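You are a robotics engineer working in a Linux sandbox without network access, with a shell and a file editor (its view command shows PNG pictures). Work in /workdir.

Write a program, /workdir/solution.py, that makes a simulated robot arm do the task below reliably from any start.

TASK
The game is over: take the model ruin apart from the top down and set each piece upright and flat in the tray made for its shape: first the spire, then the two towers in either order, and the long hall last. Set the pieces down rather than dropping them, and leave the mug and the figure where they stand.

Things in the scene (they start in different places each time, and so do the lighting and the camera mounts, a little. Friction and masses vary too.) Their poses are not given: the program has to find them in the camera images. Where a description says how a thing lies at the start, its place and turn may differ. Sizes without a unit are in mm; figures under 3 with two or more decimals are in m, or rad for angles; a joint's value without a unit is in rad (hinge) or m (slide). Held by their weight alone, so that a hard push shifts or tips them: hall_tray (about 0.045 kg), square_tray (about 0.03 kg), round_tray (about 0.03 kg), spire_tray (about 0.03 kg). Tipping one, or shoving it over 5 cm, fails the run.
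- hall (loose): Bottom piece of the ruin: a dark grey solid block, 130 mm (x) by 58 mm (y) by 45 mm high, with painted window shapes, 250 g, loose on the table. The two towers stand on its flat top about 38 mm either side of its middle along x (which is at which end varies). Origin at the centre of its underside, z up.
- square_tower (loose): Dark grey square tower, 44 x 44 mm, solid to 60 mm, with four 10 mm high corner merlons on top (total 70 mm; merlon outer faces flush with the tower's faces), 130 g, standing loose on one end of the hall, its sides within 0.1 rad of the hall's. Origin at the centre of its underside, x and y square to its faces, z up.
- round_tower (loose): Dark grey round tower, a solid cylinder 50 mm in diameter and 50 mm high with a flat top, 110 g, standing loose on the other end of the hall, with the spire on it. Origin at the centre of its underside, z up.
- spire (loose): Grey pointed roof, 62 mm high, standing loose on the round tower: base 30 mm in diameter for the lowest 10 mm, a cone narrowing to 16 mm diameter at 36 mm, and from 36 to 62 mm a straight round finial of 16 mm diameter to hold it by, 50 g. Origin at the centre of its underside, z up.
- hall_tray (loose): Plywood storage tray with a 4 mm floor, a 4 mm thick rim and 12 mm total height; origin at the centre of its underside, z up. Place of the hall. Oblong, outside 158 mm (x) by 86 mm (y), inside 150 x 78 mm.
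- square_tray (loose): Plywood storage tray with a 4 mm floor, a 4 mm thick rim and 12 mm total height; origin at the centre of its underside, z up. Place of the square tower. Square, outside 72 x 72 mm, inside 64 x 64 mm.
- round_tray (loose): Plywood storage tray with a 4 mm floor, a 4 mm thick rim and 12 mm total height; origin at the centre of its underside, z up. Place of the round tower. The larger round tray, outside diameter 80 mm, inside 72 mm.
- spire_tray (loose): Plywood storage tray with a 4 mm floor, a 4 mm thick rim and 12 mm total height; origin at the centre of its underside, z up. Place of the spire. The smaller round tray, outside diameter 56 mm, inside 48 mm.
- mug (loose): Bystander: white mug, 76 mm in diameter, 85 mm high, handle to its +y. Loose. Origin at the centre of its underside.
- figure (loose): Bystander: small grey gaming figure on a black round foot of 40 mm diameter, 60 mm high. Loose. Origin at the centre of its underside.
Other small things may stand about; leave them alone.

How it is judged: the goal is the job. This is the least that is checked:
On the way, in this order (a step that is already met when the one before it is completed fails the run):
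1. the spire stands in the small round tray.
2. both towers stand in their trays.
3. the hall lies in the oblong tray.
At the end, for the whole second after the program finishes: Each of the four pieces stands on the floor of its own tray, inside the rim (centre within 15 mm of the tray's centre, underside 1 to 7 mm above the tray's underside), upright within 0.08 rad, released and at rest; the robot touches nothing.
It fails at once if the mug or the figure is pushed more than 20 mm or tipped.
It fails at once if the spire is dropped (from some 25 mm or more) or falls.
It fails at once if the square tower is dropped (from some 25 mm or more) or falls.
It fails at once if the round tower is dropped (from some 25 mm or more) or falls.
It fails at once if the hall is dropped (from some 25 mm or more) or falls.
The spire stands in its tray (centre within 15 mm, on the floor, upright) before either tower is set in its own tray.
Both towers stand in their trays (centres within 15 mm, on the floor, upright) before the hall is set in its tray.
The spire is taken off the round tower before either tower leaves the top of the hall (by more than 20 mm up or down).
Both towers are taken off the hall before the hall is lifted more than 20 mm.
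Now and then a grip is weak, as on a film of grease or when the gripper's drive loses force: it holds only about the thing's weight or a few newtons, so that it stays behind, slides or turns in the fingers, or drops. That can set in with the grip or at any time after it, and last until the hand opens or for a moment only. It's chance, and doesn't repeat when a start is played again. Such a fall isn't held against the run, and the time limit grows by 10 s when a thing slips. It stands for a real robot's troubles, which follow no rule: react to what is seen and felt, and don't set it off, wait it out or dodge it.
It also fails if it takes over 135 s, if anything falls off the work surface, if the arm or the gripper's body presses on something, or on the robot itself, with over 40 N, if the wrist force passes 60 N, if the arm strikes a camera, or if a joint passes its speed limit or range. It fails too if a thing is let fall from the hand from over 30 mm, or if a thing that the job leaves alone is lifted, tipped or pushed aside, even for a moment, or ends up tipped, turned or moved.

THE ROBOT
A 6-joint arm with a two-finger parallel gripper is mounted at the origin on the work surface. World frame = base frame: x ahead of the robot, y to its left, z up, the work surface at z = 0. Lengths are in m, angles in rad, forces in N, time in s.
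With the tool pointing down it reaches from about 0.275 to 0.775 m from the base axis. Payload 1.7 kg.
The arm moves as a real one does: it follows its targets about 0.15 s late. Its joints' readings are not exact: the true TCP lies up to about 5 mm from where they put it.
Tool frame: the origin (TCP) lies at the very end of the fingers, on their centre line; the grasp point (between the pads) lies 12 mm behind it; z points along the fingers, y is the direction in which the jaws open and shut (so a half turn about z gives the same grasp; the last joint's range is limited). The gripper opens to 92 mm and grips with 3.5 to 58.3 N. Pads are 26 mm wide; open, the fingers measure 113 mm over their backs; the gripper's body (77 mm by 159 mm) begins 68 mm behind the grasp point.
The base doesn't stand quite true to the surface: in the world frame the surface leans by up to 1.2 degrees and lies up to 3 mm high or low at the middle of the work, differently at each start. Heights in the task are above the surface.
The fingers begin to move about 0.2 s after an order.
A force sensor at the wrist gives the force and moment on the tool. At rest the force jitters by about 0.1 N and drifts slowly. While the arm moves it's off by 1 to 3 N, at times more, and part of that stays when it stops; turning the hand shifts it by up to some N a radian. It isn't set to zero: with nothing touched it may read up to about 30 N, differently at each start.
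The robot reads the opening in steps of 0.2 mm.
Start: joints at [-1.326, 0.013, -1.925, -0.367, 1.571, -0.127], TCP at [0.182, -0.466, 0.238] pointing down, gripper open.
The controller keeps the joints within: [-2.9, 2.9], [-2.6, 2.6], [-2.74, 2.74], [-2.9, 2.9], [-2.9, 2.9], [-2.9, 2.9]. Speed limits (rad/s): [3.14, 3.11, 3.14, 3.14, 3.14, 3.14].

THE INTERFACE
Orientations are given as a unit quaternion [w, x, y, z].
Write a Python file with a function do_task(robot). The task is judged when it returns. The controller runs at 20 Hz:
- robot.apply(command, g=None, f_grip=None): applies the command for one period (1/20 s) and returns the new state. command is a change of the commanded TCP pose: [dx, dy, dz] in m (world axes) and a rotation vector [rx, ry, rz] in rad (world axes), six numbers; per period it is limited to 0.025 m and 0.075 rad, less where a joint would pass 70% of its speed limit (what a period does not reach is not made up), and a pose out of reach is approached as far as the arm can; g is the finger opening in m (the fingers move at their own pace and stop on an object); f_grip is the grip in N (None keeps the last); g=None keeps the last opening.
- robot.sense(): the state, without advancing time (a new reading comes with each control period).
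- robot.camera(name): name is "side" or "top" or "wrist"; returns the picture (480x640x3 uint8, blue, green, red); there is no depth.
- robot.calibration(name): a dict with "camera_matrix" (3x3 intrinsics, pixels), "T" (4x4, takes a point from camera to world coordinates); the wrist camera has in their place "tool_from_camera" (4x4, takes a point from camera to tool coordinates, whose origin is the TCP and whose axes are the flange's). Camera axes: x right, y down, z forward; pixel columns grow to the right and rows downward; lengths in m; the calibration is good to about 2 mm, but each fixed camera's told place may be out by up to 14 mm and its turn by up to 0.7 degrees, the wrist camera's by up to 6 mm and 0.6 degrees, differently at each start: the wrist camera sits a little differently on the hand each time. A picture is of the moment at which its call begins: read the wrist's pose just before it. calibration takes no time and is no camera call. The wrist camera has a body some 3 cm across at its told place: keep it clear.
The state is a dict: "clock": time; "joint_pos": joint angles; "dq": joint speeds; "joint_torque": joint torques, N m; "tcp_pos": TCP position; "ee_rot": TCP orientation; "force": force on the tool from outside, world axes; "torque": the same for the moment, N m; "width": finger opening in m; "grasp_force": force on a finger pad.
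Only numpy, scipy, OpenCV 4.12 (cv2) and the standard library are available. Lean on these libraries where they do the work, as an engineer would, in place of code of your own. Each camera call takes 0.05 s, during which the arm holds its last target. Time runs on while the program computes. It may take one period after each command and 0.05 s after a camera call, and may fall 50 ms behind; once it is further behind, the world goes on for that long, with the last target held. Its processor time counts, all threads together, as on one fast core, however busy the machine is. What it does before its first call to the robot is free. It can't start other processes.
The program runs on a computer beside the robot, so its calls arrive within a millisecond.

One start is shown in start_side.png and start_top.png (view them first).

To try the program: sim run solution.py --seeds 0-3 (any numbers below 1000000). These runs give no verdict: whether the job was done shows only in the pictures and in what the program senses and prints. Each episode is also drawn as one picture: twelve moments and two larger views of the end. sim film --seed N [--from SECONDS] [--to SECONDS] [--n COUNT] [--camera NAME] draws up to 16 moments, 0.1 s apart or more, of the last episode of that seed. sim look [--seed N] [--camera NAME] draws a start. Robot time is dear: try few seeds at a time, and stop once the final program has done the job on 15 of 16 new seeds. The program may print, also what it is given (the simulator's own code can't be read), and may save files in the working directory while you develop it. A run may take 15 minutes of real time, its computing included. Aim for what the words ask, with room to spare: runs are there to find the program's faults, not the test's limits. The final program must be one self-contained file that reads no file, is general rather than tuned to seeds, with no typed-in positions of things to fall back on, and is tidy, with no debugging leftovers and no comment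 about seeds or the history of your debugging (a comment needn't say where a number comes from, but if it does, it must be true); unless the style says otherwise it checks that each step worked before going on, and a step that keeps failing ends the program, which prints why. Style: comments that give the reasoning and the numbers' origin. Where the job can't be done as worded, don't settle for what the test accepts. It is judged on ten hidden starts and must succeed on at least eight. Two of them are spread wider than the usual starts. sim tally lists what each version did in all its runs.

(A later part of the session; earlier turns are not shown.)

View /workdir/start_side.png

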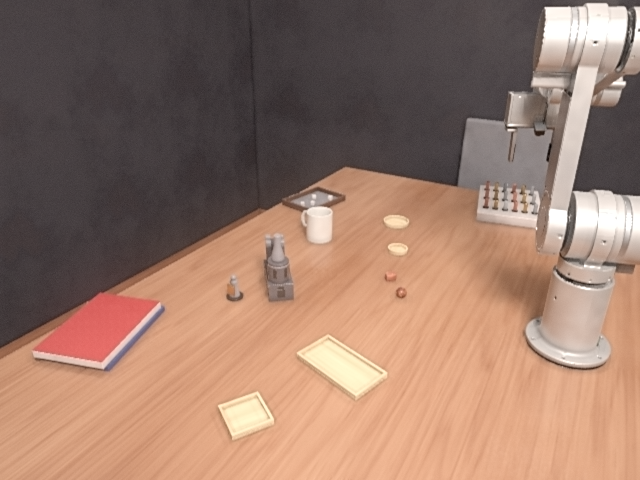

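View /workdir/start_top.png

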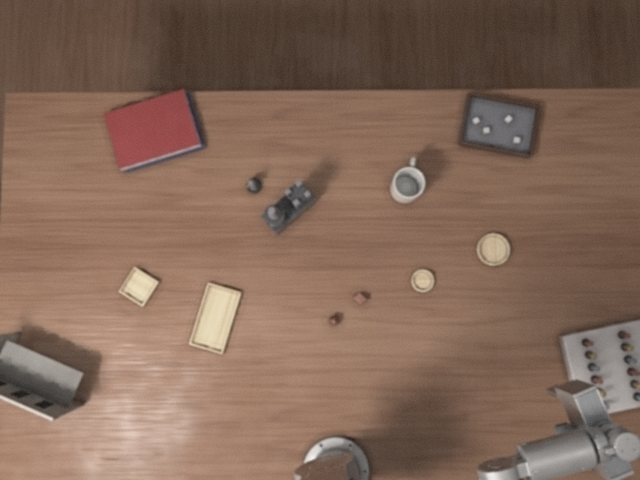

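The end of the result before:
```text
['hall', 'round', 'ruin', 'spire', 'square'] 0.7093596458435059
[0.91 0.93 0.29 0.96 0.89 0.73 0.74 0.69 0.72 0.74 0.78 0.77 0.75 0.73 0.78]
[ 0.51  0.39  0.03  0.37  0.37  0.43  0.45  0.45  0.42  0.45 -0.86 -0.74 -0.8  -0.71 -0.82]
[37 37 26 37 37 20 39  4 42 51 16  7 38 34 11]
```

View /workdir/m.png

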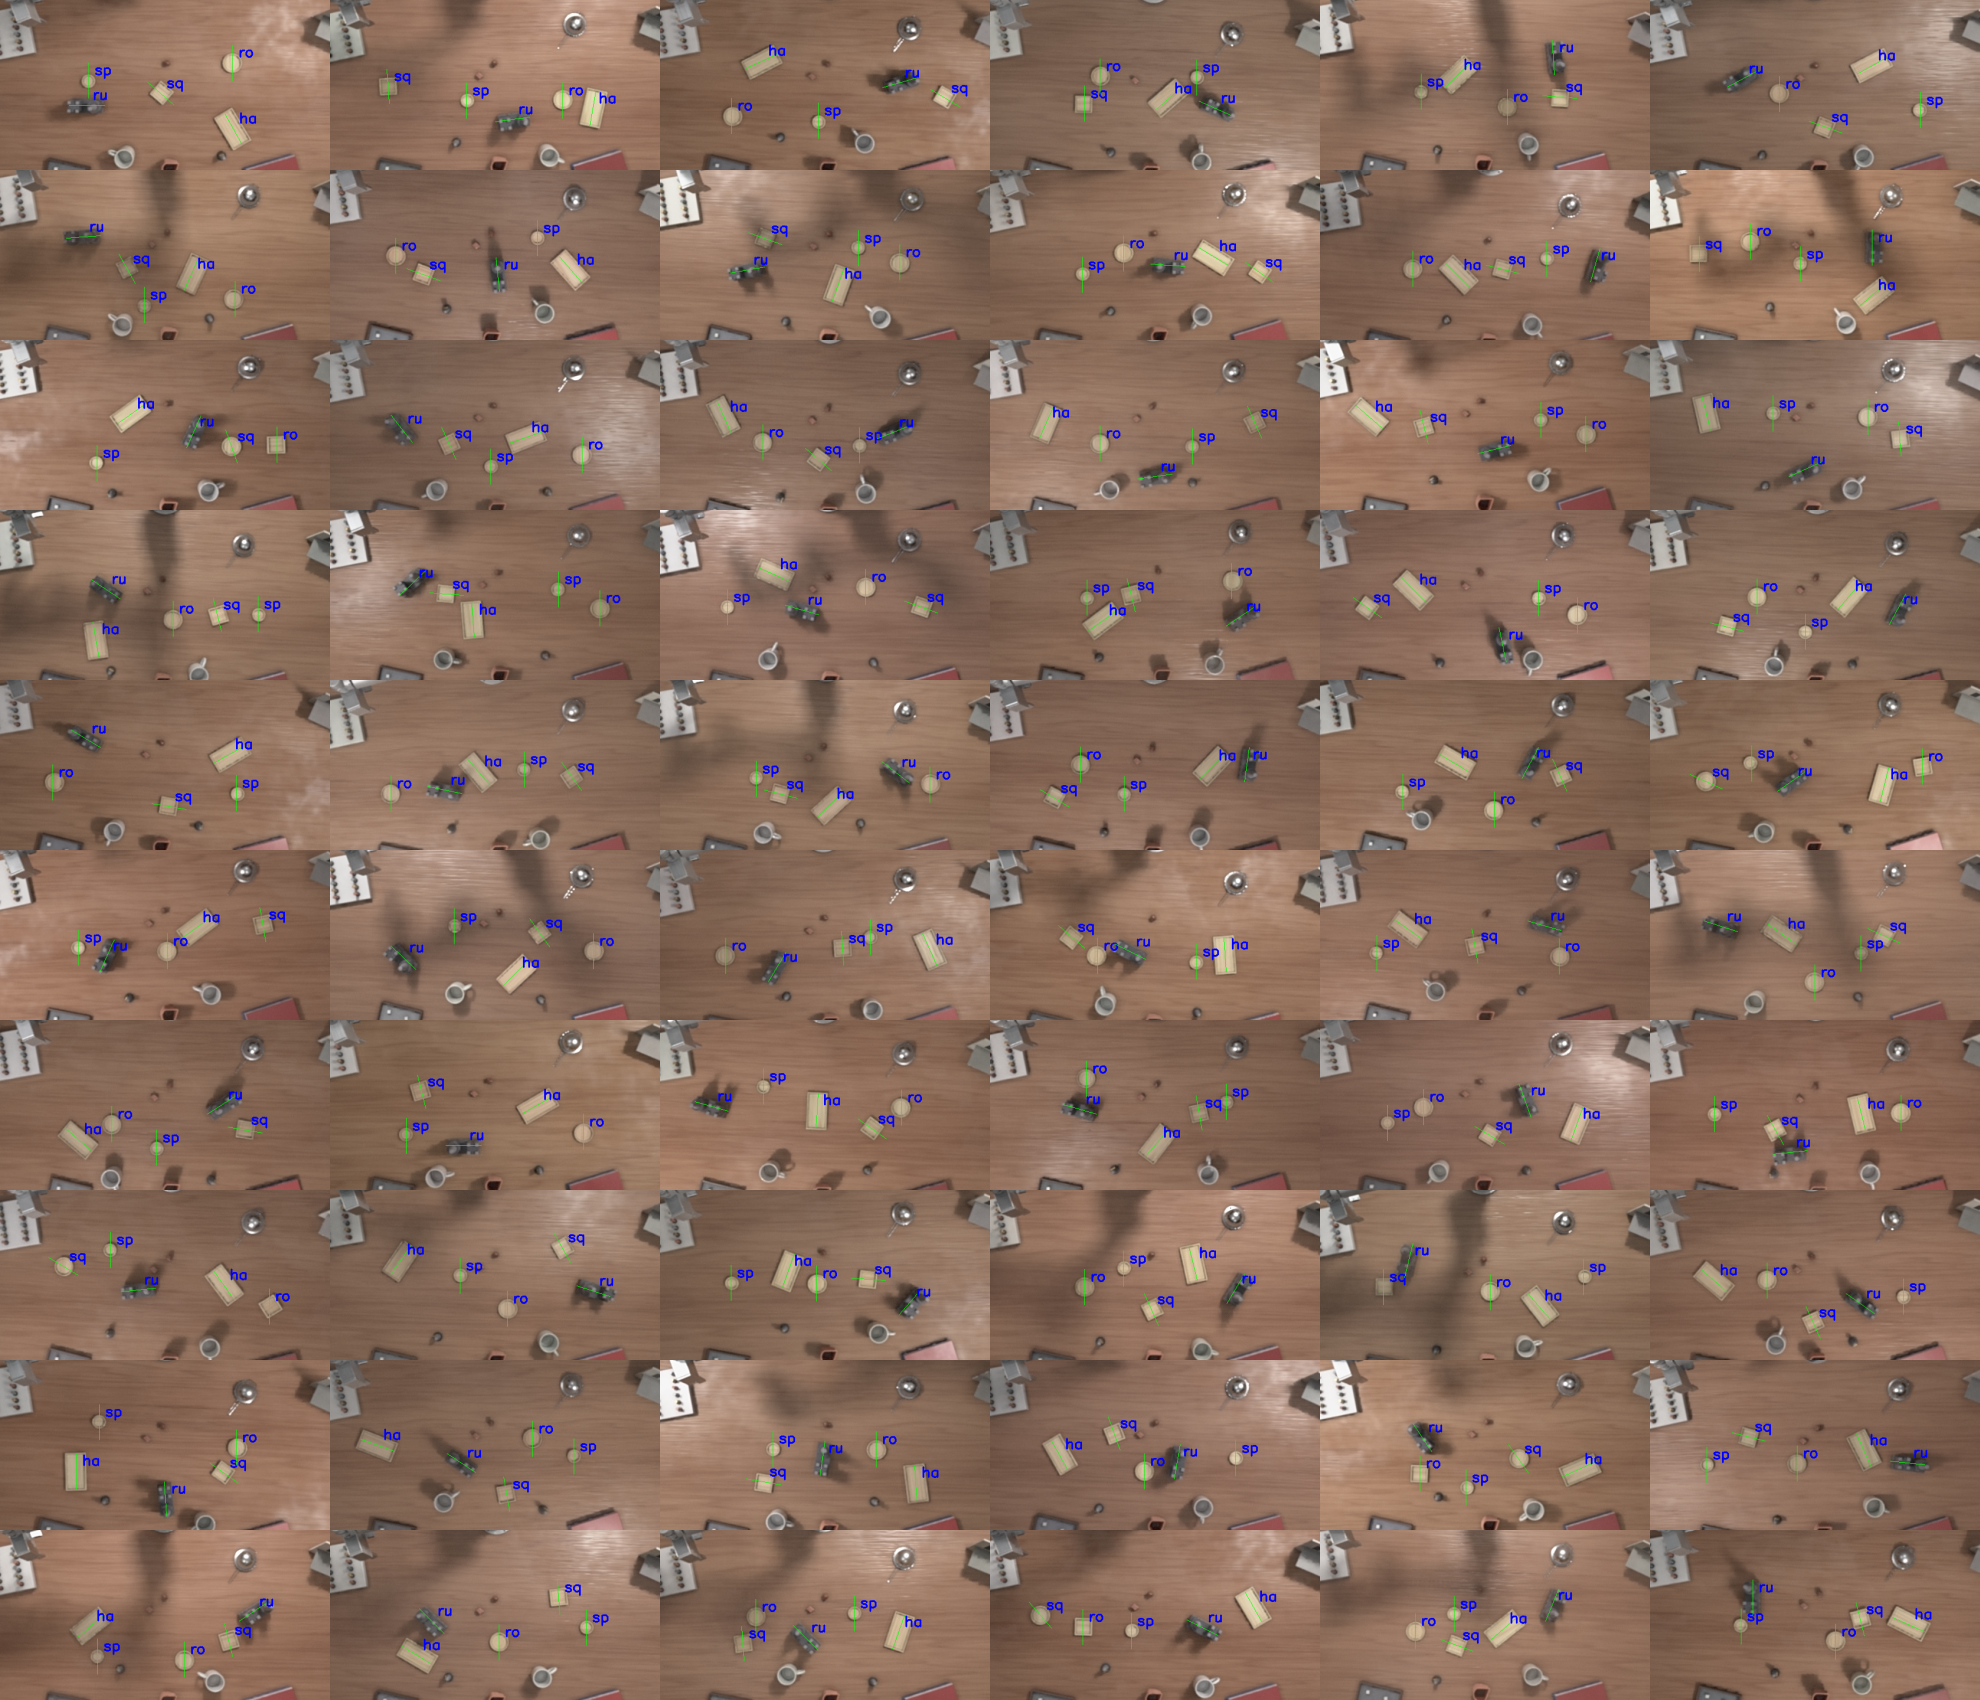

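```bash
cd /workdir; (sed '/^if __name__/,$d' coarse.py; cat <<'E'
import pickle,time
def do_task(robot):
    s=robot.sense(); log=[]; views=[]
    cal={n:robot.calibration(n) for n in('side','top','wrist')}
    top=robot.camera('top'); side=robot.camera('side')
    o=survey(top,cal['top'])
    cmd=[s['tcp_pos'].copy(),Rot.from_quat(s['ee_rot'],scalar_first=True)]
    def step(p,R,g=None):
        st=robot.apply(np.r_[p-cmd[0],(R*cmd[1].inv()).as_rotvec()],g); cmd[:]=[p,R]; log.append((p,R.as_quat(),st)); return st
    cur=[np.hypot(*cmd[0][:2]),np.arctan2(cmd[0][1],cmd[0][0]),cmd[0][2],-1.199]
    def go(xy,z,yaw,g=None):
        a=np.array(cur); b=np.array([np.hypot(*xy),np.arctan2(xy[1],xy[0]),z,yaw]); d=b-a
        T=max(np.linalg.norm(d[:3]*[1,.6,1])/.25,abs(d[3])/.9,abs(d[3]-d[1])/1.1,.5); n=int(T*20)+1
        for i in range(1,n+1):
            c=a+d*(1-np.cos(np.pi*i/n))/2
            step(np.array([c[0]*np.cos(c[1]),c[0]*np.sin(c[1]),c[2]]),Rot.from_euler('xz',[np.pi,c[3]]),g)
        cur[:]=b
        for i in range(10): step(*cmd)
    def snap(n):
        st=robot.sense(); views.append((n,st,robot.camera('wrist')))
    snap('start')
    for n in sorted(o,key=lambda k:np.arctan2(*o[k][1][::-1])):
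        xy=o[n][1]; az=np.arctan2(xy[1],xy[0])
        go(xy-.03*np.array([np.cos(az),np.sin(az)]),.2,az); snap(n)
    xy=o['ruin'][1]; az=np.arctan2(xy[1],xy[0])
    for dy in(-1.57,0,1.57):
        go(xy-.02*np.array([np.cos(az+dy),np.sin(az+dy)]),.2,az+dy); snap('ruin')
    go(xy,.2,az+1.57,0.02);snap('shut')
    pickle.dump(dict(cal=cal,top=top,side=side,o=o,log=log,views=views),open(f'd/probe_{time.time_ns()}.pk','wb'))
E
) > probe1.py; time sim run probe1.py --seeds 22,37,13 || sim run probe1.py --seeds 22; ls d
```

```text
seed 22: ran (18.87 s, 0.33 s of it while the program computed)
  peaks (forces smoothed over 0.04 s; joint_speed as a share of its limit): {'wrist_N': 1.06, 'joint_speed': 0.45}
seed 37: ran (19.23 s, 0.58 s of it while the program computed)
  peaks (forces smoothed over 0.04 s; joint_speed as a share of its limit): {'wrist_N': 1.04, 'joint_speed': 0.45}
seed 13: ran (18.91 s, 0.26 s of it while the program computed)
  peaks (forces smoothed over 0.04 s; joint_speed as a share of its limit): {'wrist_N': 1.02, 'joint_speed': 0.45}
seed 13 drawn, picture: /workdir/pics/film_5_13.png
seed 22 drawn, picture: /workdir/pics/film_5_22.png
seed 37 drawn, picture: /workdir/pics/film_5_37.png
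3 run
probe_1799220637587341858.pk
probe_1799220638470197493.pk
probe_1799220639591676606.pk
start_1799220184948309836.pk
start_1799220185976957096.pk

real	0m21.749s
user	0m0.043s
sys	0m0.012s
```

```bash
cd /workdir; cat > v.py <<'E'
import pickle,glob,cv2,numpy as np
import sys
np.set_printoptions(precision=4,suppress=True,linewidth=200)
D=[pickle.load(open(f,'rb')) for f in sorted(glob.glob('d/probe*'))]
for k,d in enumerate(D):
    I=[v[2] for v in d['views'][1:]]
    cv2.imwrite(f'm{k}.png',np.vstack([np.hstack(I[j:j+3]) for j in(0,3,6)]))
for i,(p,q,s) in enumerate(D[0]['log'][:130:2]): print(round(s['clock'],2),(s['tcp_pos']-p)*1000,s['force'],s['joint_pos'])
for p,q,s in D[0]['log'][-22:]: print(s['width'],s['grasp_force'],end='; ')
E
python3 v.py
```

View /workdir/m0.png

View /workdir/m1.png

```text
0.53 [-1.0321  0.2847  0.1625] [ -6.5922 -17.0474 -29.0334] [-1.3258  0.0133 -1.926  -0.3672  1.5708 -0.1268]
0.62 [-9.0642  2.5176  1.2869] [ -6.985  -16.5253 -29.1152] [-1.3254  0.0135 -1.9259 -0.3672  1.5708 -0.1268]
0.72 [-19.9302   4.9136   3.4482] [ -7.4034 -16.9565 -29.3355] [-1.3159  0.0232 -1.9178 -0.371   1.5708 -0.1267]
0.82 [-30.0211   5.7074   5.4897] [ -8.4209 -17.4953 -29.8222] [-1.2921  0.0512 -1.8941 -0.3769  1.5708 -0.1244]
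0.93 [-39.5209   5.4581   6.5006] [ -7.9344 -16.7212 -29.8525] [-1.2567  0.0933 -1.8585 -0.3828  1.5708 -0.1216]
1.02 [-47.4792   3.7196   7.2542] [ -6.3365 -17.6716 -30.1457] [-1.2116  0.146  -1.8116 -0.3879  1.5708 -0.1181]
1.12 [-52.7459   0.5519   7.7516] [ -5.8447 -17.4817 -29.3902] [-1.1593  0.2066 -1.7539 -0.3906  1.5708 -0.1144]
1.23 [-54.4868  -3.4387   7.9212] [ -5.5165 -16.5336 -29.5107] [-1.103   0.2716 -1.6883 -0.3907  1.5708 -0.1105]
1.32 [-52.1653  -7.5319   8.0886] [ -5.398  -15.9187 -28.2055] [-1.0461  0.3369 -1.6181 -0.3891  1.5708 -0.1069]
1.43 [-46.5035  -9.6123   7.0283] [ -7.0798 -15.7396 -30.0866] [-0.9922  0.3989 -1.5478 -0.3802  1.5708 -0.1037]
1.52 [-37.4862  -9.8448   5.5349] [ -6.9708 -17.4086 -28.0943] [-0.9446  0.4539 -1.4826 -0.3697  1.5708 -0.101 ]
1.62 [-25.83    -8.0836   3.7699] [ -5.8477 -16.2981 -29.4967] [-0.9063  0.4986 -1.4277 -0.3592  1.5708 -0.0989]
1.73 [-12.4153  -4.7043   1.8192] [ -6.0025 -16.5701 -28.4671] [-0.8796  0.53   -1.3882 -0.3509  1.5708 -0.0975]
1.82 [-3.2782 -1.7692  0.313 ] [ -6.5594 -16.0294 -29.6419] [-0.866   0.5458 -1.3681 -0.3454  1.5708 -0.0965]
1.93 [-1.0642 -0.7496  0.2389] [ -6.4508 -16.8287 -29.0573] [-0.8625  0.5489 -1.363  -0.3428  1.5708 -0.0961]
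2.02 [-0.752  -0.6606  0.6336] [ -6.6745 -16.8128 -29.1401] [-0.862   0.5489 -1.3618 -0.3418  1.5708 -0.0959]
2.12 [-0.5635 -0.6805  0.9354] [ -6.8506 -16.9776 -29.079 ] [-0.8618  0.5489 -1.361  -0.3412  1.5708 -0.0958]
2.23 [-0.3356 -0.5944  1.1393] [ -6.7497 -16.9023 -29.0921] [-0.8615  0.5489 -1.3605 -0.3409  1.5708 -0.0958]
2.38 [ 1.6563 -7.3367  0.9622] [ -6.7279 -17.3287 -28.7111] [-0.8608  0.5494 -1.3602 -0.3408  1.5708 -0.0957]
2.48 [  5.8316 -22.7029  -1.7071] [ -6.919  -17.8121 -28.4922] [-0.8573  0.5428 -1.376  -0.3451  1.5708 -0.0957]
2.58 [ 10.6611 -37.3236  -3.8235] [ -7.6962 -17.4382 -29.5592] [-0.8467  0.507  -1.4362 -0.366   1.5708 -0.096 ]
2.67 [ 15.7576 -46.907   -3.7571] [ -6.0977 -17.1824 -30.0142] [-0.8284  0.4417 -1.533  -0.3967  1.5708 -0.0997]
2.77 [ 19.7125 -49.6518  -3.0156] [ -6.4792 -17.6725 -29.9545] [-0.8049  0.357  -1.6513 -0.4302  1.5708 -0.1046]
2.88 [ 20.9186 -45.5255  -2.3629] [ -6.987  -15.4293 -29.4072] [-0.7796  0.2639 -1.7738 -0.4595  1.5708 -0.1107]
2.98 [ 18.4476 -35.8363  -1.7628] [ -7.7686 -16.2374 -28.6316] [-0.7561  0.1736 -1.8845 -0.4802  1.5708 -0.117 ]
3.08 [ 12.3573 -22.3223  -1.2165] [ -7.6268 -16.88   -29.0544] [-0.7373  0.0975 -1.9711 -0.4918  1.5708 -0.1226]
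3.17 [ 4.5831 -8.1207 -0.7165] [ -7.9284 -15.6092 -29.0581] [-0.7254  0.0468 -2.0253 -0.4969  1.5708 -0.1264]
3.27 [ 1.2767 -2.1789 -0.1747] [ -6.9263 -16.5208 -29.2857] [-0.7207  0.0261 -2.0464 -0.4994  1.5708 -0.1288]
3.38 [ 0.8337 -1.2847 -0.0173] [ -6.702  -16.6331 -29.303 ] [-0.72    0.0226 -2.0504 -0.5013  1.5708 -0.1299]
3.48 [ 0.4784 -0.9831 -0.3691] [ -6.6517 -17.0789 -29.1632] [-0.72    0.0219 -2.0522 -0.502   1.5708 -0.1305]
3.58 [ 0.1732 -0.7173 -0.2991] [ -6.7484 -17.0225 -29.1476] [-0.72    0.0203 -2.0538 -0.5025  1.5708 -0.1308]
3.73 [-0.5095 -0.9307  0.2383] [ -6.7823 -17.108  -29.0866] [-0.7199  0.0184 -2.0549 -0.5029  1.5708 -0.1311]
3.83 [-4.6015 -3.2325  0.3537] [ -7.1624 -17.0696 -29.3565] [-0.7181  0.0181 -2.0549 -0.503   1.5708 -0.1311]
3.92 [-11.1125  -6.5053   0.7231] [ -7.1289 -16.6208 -28.8573] [-0.7102  0.0187 -2.0535 -0.503   1.5708 -0.1311]
4.03 [-16.5318 -11.2931   1.8047] [ -6.7216 -17.1633 -28.8606] [-0.6926  0.0282 -2.0416 -0.503   1.5708 -0.1311]
4.12 [-21.0024 -16.6904   1.8813] [ -7.214  -17.4249 -29.045 ] [-0.665   0.0474 -2.0218 -0.503   1.5708 -0.13  ]
4.22 [-24.9436 -22.2015   1.7076] [ -7.4923 -18.1652 -29.0835] [-0.6283  0.0713 -1.9973 -0.503   1.5708 -0.1282]
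4.33 [-27.8684 -27.859    1.9488] [ -7.1626 -17.6339 -29.8996] [-0.5836  0.0985 -1.9674 -0.5015  1.5708 -0.126 ]
4.42 [-29.6547 -33.296    2.018 ] [ -7.8667 -17.3135 -29.6853] [-0.5318  0.1297 -1.932  -0.4972  1.5708 -0.1236]
4.53 [-29.9951 -38.3285   2.0172] [ -6.6267 -15.5182 -28.5765] [-0.4746  0.1639 -1.8919 -0.4913  1.5708 -0.1209]
4.62 [-28.9412 -42.5597   2.0135] [ -6.683  -15.9538 -28.8435] [-0.4135  0.2002 -1.8482 -0.4838  1.5708 -0.1183]
4.72 [-26.6581 -45.5746   1.9891] [ -6.4329 -16.446  -28.9945] [-0.3503  0.2375 -1.8018 -0.4746  1.5708 -0.1157]
4.83 [-23.4378 -47.0364   1.9552] [ -7.0015 -15.9863 -28.171 ] [-0.2868  0.2747 -1.754  -0.464   1.5708 -0.1131]
4.92 [-19.6315 -46.6747   1.9043] [ -6.2294 -15.521  -29.978 ] [-0.2248  0.311  -1.7062 -0.4524  1.5708 -0.1108]
5.03 [-15.612  -44.3612   1.8358] [ -5.927  -16.0911 -28.0635] [-0.1662  0.3454 -1.6597 -0.4402  1.5708 -0.1086]
5.12 [-11.7339 -40.1069   1.7569] [ -6.9729 -16.5675 -29.6201] [-0.1125  0.3769 -1.616  -0.428   1.5708 -0.1067]
5.22 [ -8.2448 -34.0639   1.6817] [ -6.2481 -16.4274 -29.8841] [-0.0654  0.4047 -1.5768 -0.4166  1.5708 -0.1051]
5.33 [ -5.2826 -26.4962   1.5953] [ -6.7971 -16.6526 -30.5753] [-0.026   0.428  -1.5434 -0.4064  1.5708 -0.1037]
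5.42 [ -2.9205 -17.7644   1.4382] [ -6.4035 -16.4579 -29.5477] [ 0.0043  0.4462 -1.5171 -0.3979  1.5708 -0.1025]
5.53 [-1.243  -8.6332  1.0007] [ -6.2689 -16.2076 -28.6712] [ 0.0243  0.4584 -1.4994 -0.3907  1.5708 -0.1014]
5.62 [-0.2302 -2.5985  0.6959] [ -6.5237 -16.523  -28.7745] [ 0.0338  0.4645 -1.4906 -0.387   1.5708 -0.1007]
5.72 [-0.0522 -1.0972  0.6254] [ -6.584  -17.0397 -29.2879] [ 0.0361  0.466  -1.4882 -0.3854  1.5708 -0.1004]
5.83 [-0.006  -0.9159  0.7243] [ -6.6072 -16.9735 -29.1458] [ 0.0364  0.4661 -1.4876 -0.3848  1.5708 -0.1003]
5.92 [ 0.059  -0.8106  0.7572] [ -6.6939 -17.1285 -29.1967] [ 0.0366  0.4664 -1.4871 -0.3844  1.5708 -0.1002]
6.03 [ 0.0688 -0.6415  0.6561] [ -6.6918 -17.0947 -29.1284] [ 0.0369  0.4667 -1.4868 -0.3843  1.5708 -0.1001]
6.17 [ 3.8626 -4.5927  0.5723] [ -6.4862 -17.1279 -29.0634] [ 0.0375  0.4669 -1.4867 -0.3842  1.5708 -0.1001]
6.28 [ 13.0414 -13.9497  -0.9216] [ -6.1138 -17.8172 -28.1343] [ 0.0425  0.465  -1.4923 -0.3845  1.5708 -0.1001]
6.38 [ 22.2559 -23.0763  -2.8052] [ -6.5392 -17.3098 -29.8486] [ 0.0582  0.4464 -1.5242 -0.3947  1.5708 -0.1001]
6.47 [ 30.8901 -29.1976  -2.7489] [ -7.4485 -16.114  -29.1547] [ 0.0855  0.4102 -1.5765 -0.4104  1.5708 -0.1014]
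6.58 [ 37.6974 -31.3945  -2.2978] [ -6.3941 -16.8229 -28.7263] [ 0.1225  0.3617 -1.6438 -0.4295  1.5708 -0.1043]
6.67 [ 41.1221 -29.8824  -2.0672] [ -6.4378 -18.0315 -27.4442] [ 0.166   0.3047 -1.7207 -0.4492  1.5708 -0.1079]
6.78 [ 40.6251 -25.6462  -1.8437] [ -7.4577 -18.0845 -28.0652] [ 0.2121  0.2436 -1.7994 -0.4668  1.5708 -0.112 ]
6.88 [ 36.1537 -19.9294  -1.5436] [ -7.3211 -16.8619 -29.8372] [ 0.2565  0.1835 -1.8731 -0.4806  1.5708 -0.1162]
6.97 [ 28.0986 -13.8142  -1.2514] [ -5.8946 -16.6454 -29.6435] [ 0.2955  0.1295 -1.936  -0.4899  1.5708 -0.1203]
7.08 [17.3048 -7.9397 -0.9888] [ -7.291  -16.9156 -29.9023] [ 0.3256  0.0866 -1.9836 -0.4953  1.5708 -0.1235]
0.091956 0.0; 0.091956 0.0; 0.091956 0.0; 0.091956 0.0; 0.091956 0.0; 0.086031 0.0; 0.075366 0.0; 0.063042 0.0; 0.050006999999999996 0.0; 0.036735 0.0; 0.02607 0.0; 0.022040999999999998 0.0; 0.020856 0.0; 0.020145 0.0; 0.020145 0.0; 0.020145 0.0; 0.019908 0.0; 0.019908 0.0; 0.019908 0.0; 0.019908 0.0; 0.019908 0.0; 0.019908 0.0;
```

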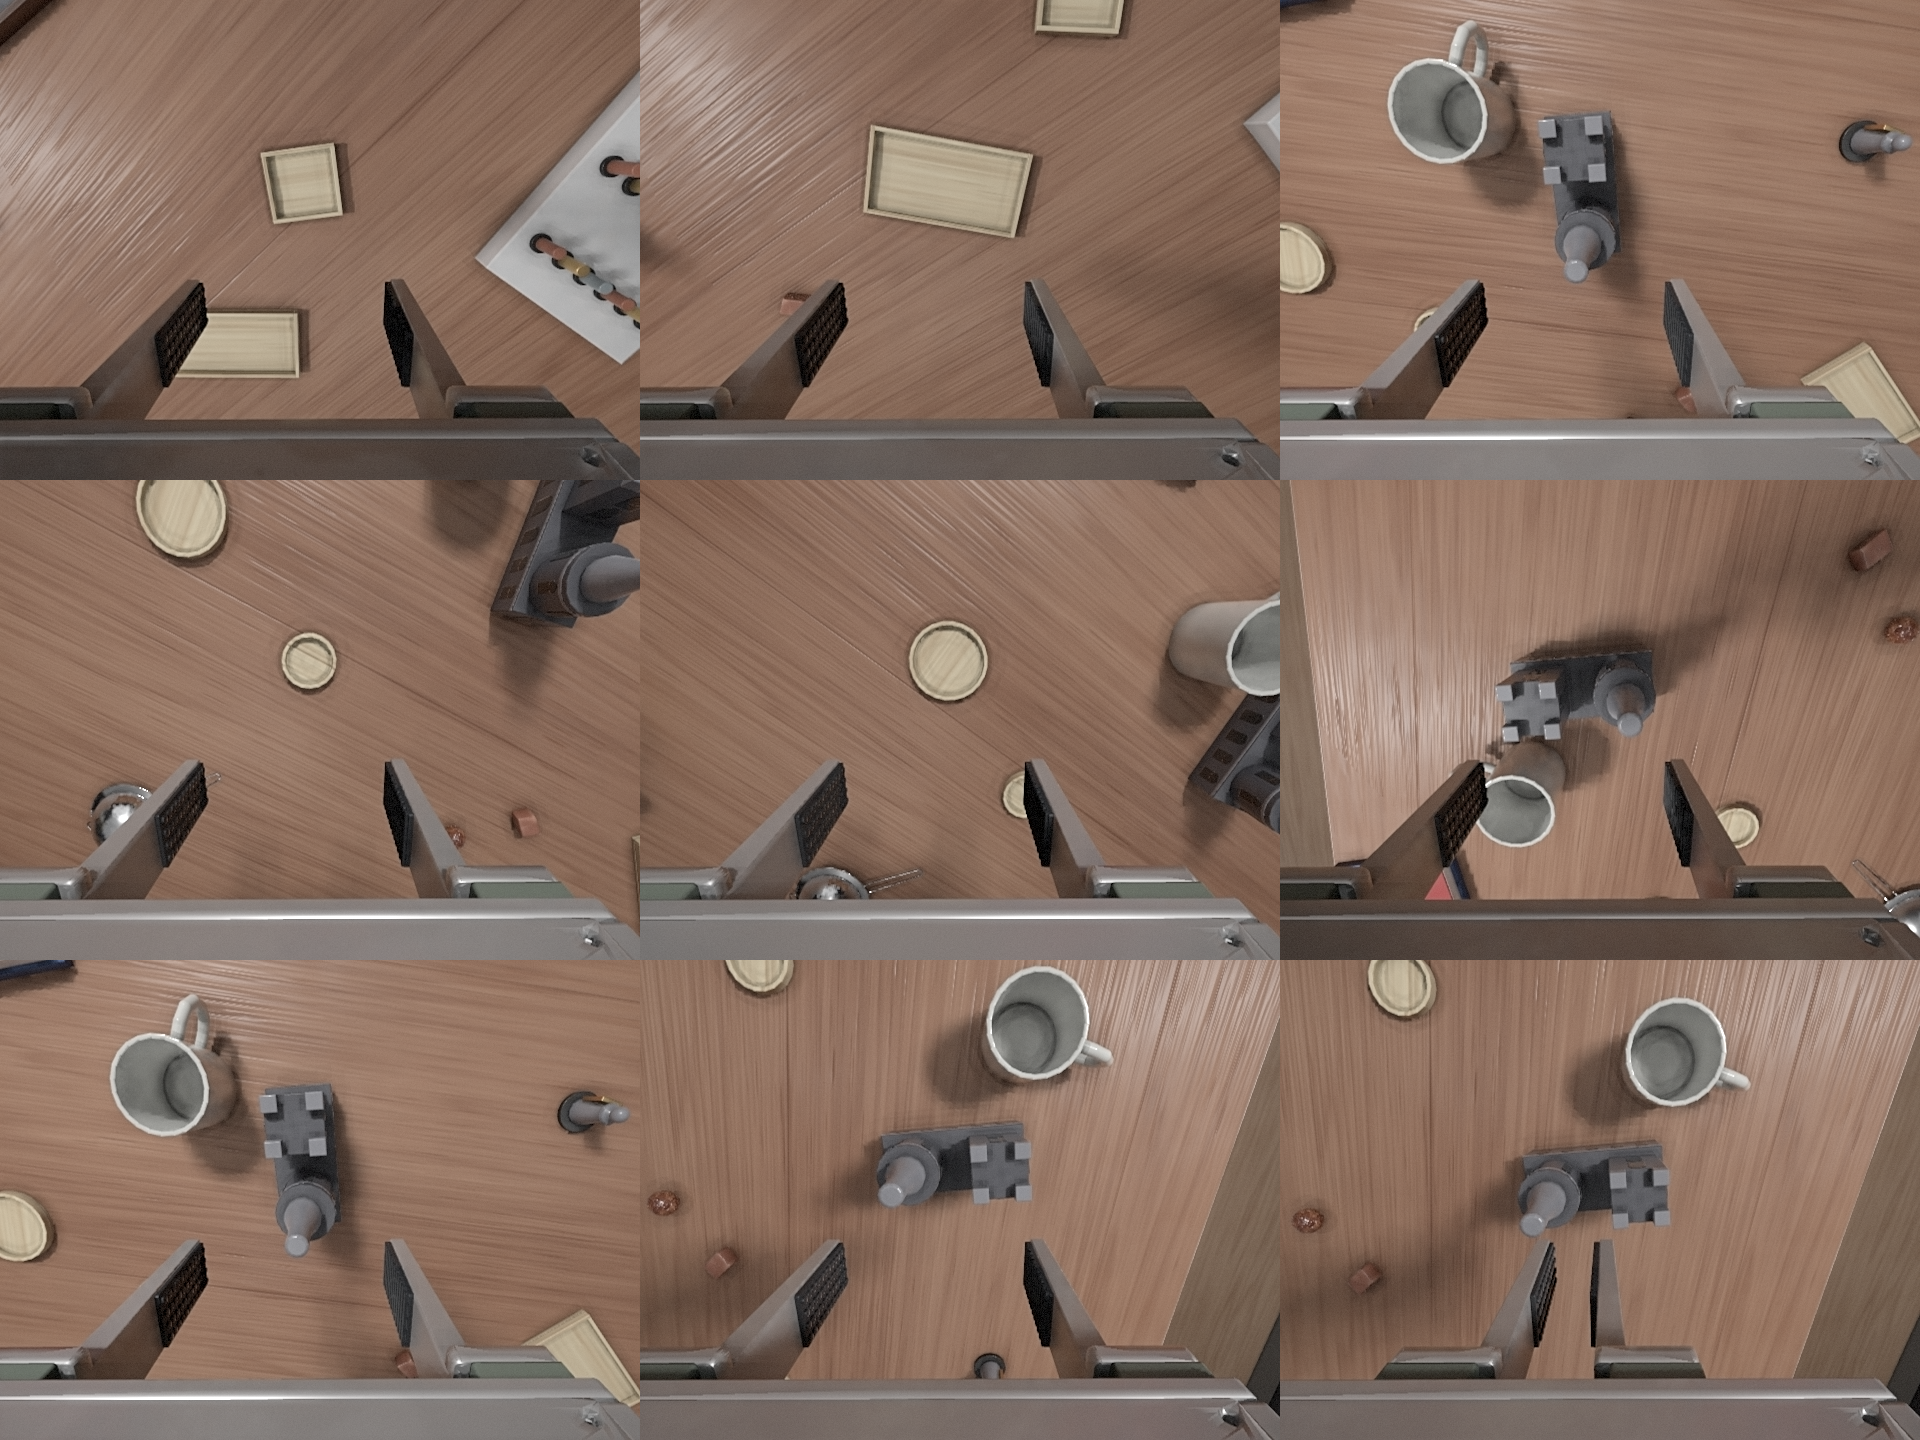

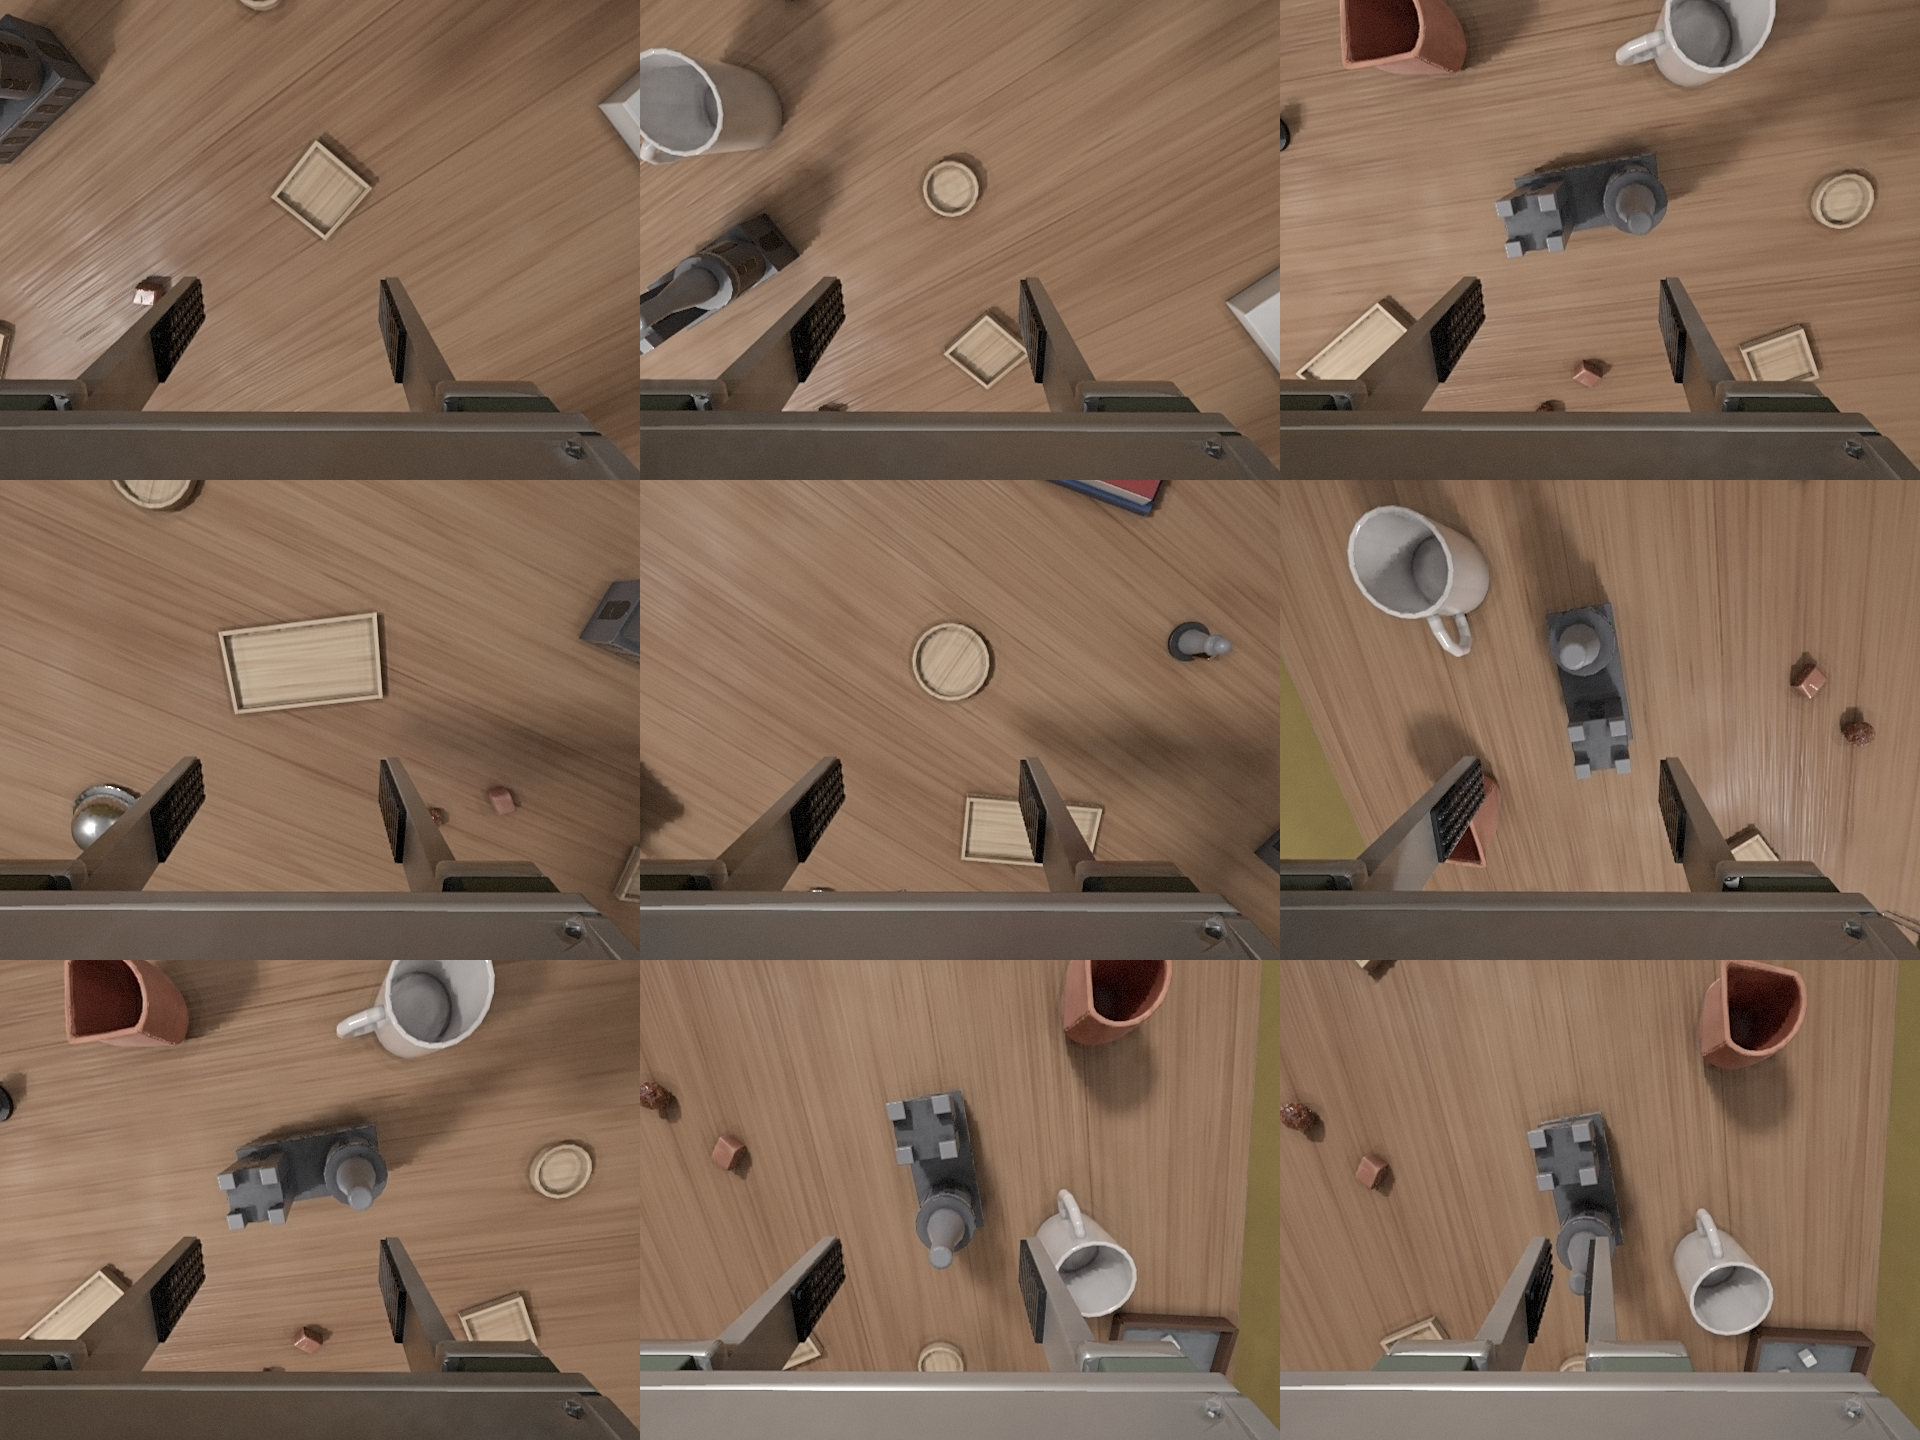

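```bash
cd /workdir; cat > v.py <<'E'
import pickle,glob,cv2,numpy as np
D=[pickle.load(open(f,'rb')) for f in sorted(glob.glob('d/probe*'))]
z=lambda im,x,y,w,h,f:cv2.resize(im[y:y+h,x:x+w],None,fx=f,fy=f,interpolation=cv2.INTER_CUBIC)
r=[z(d['views'][2][2],110,260,380,140,5) for d in D[:2]]
r.append(np.hstack([z(D[2]['views'][k][2],220,130,190,150,5) for k in(1,6)]))
cv2.imwrite('m.png',np.vstack(r))
E
python3 v.py
```

View /workdir/m.png

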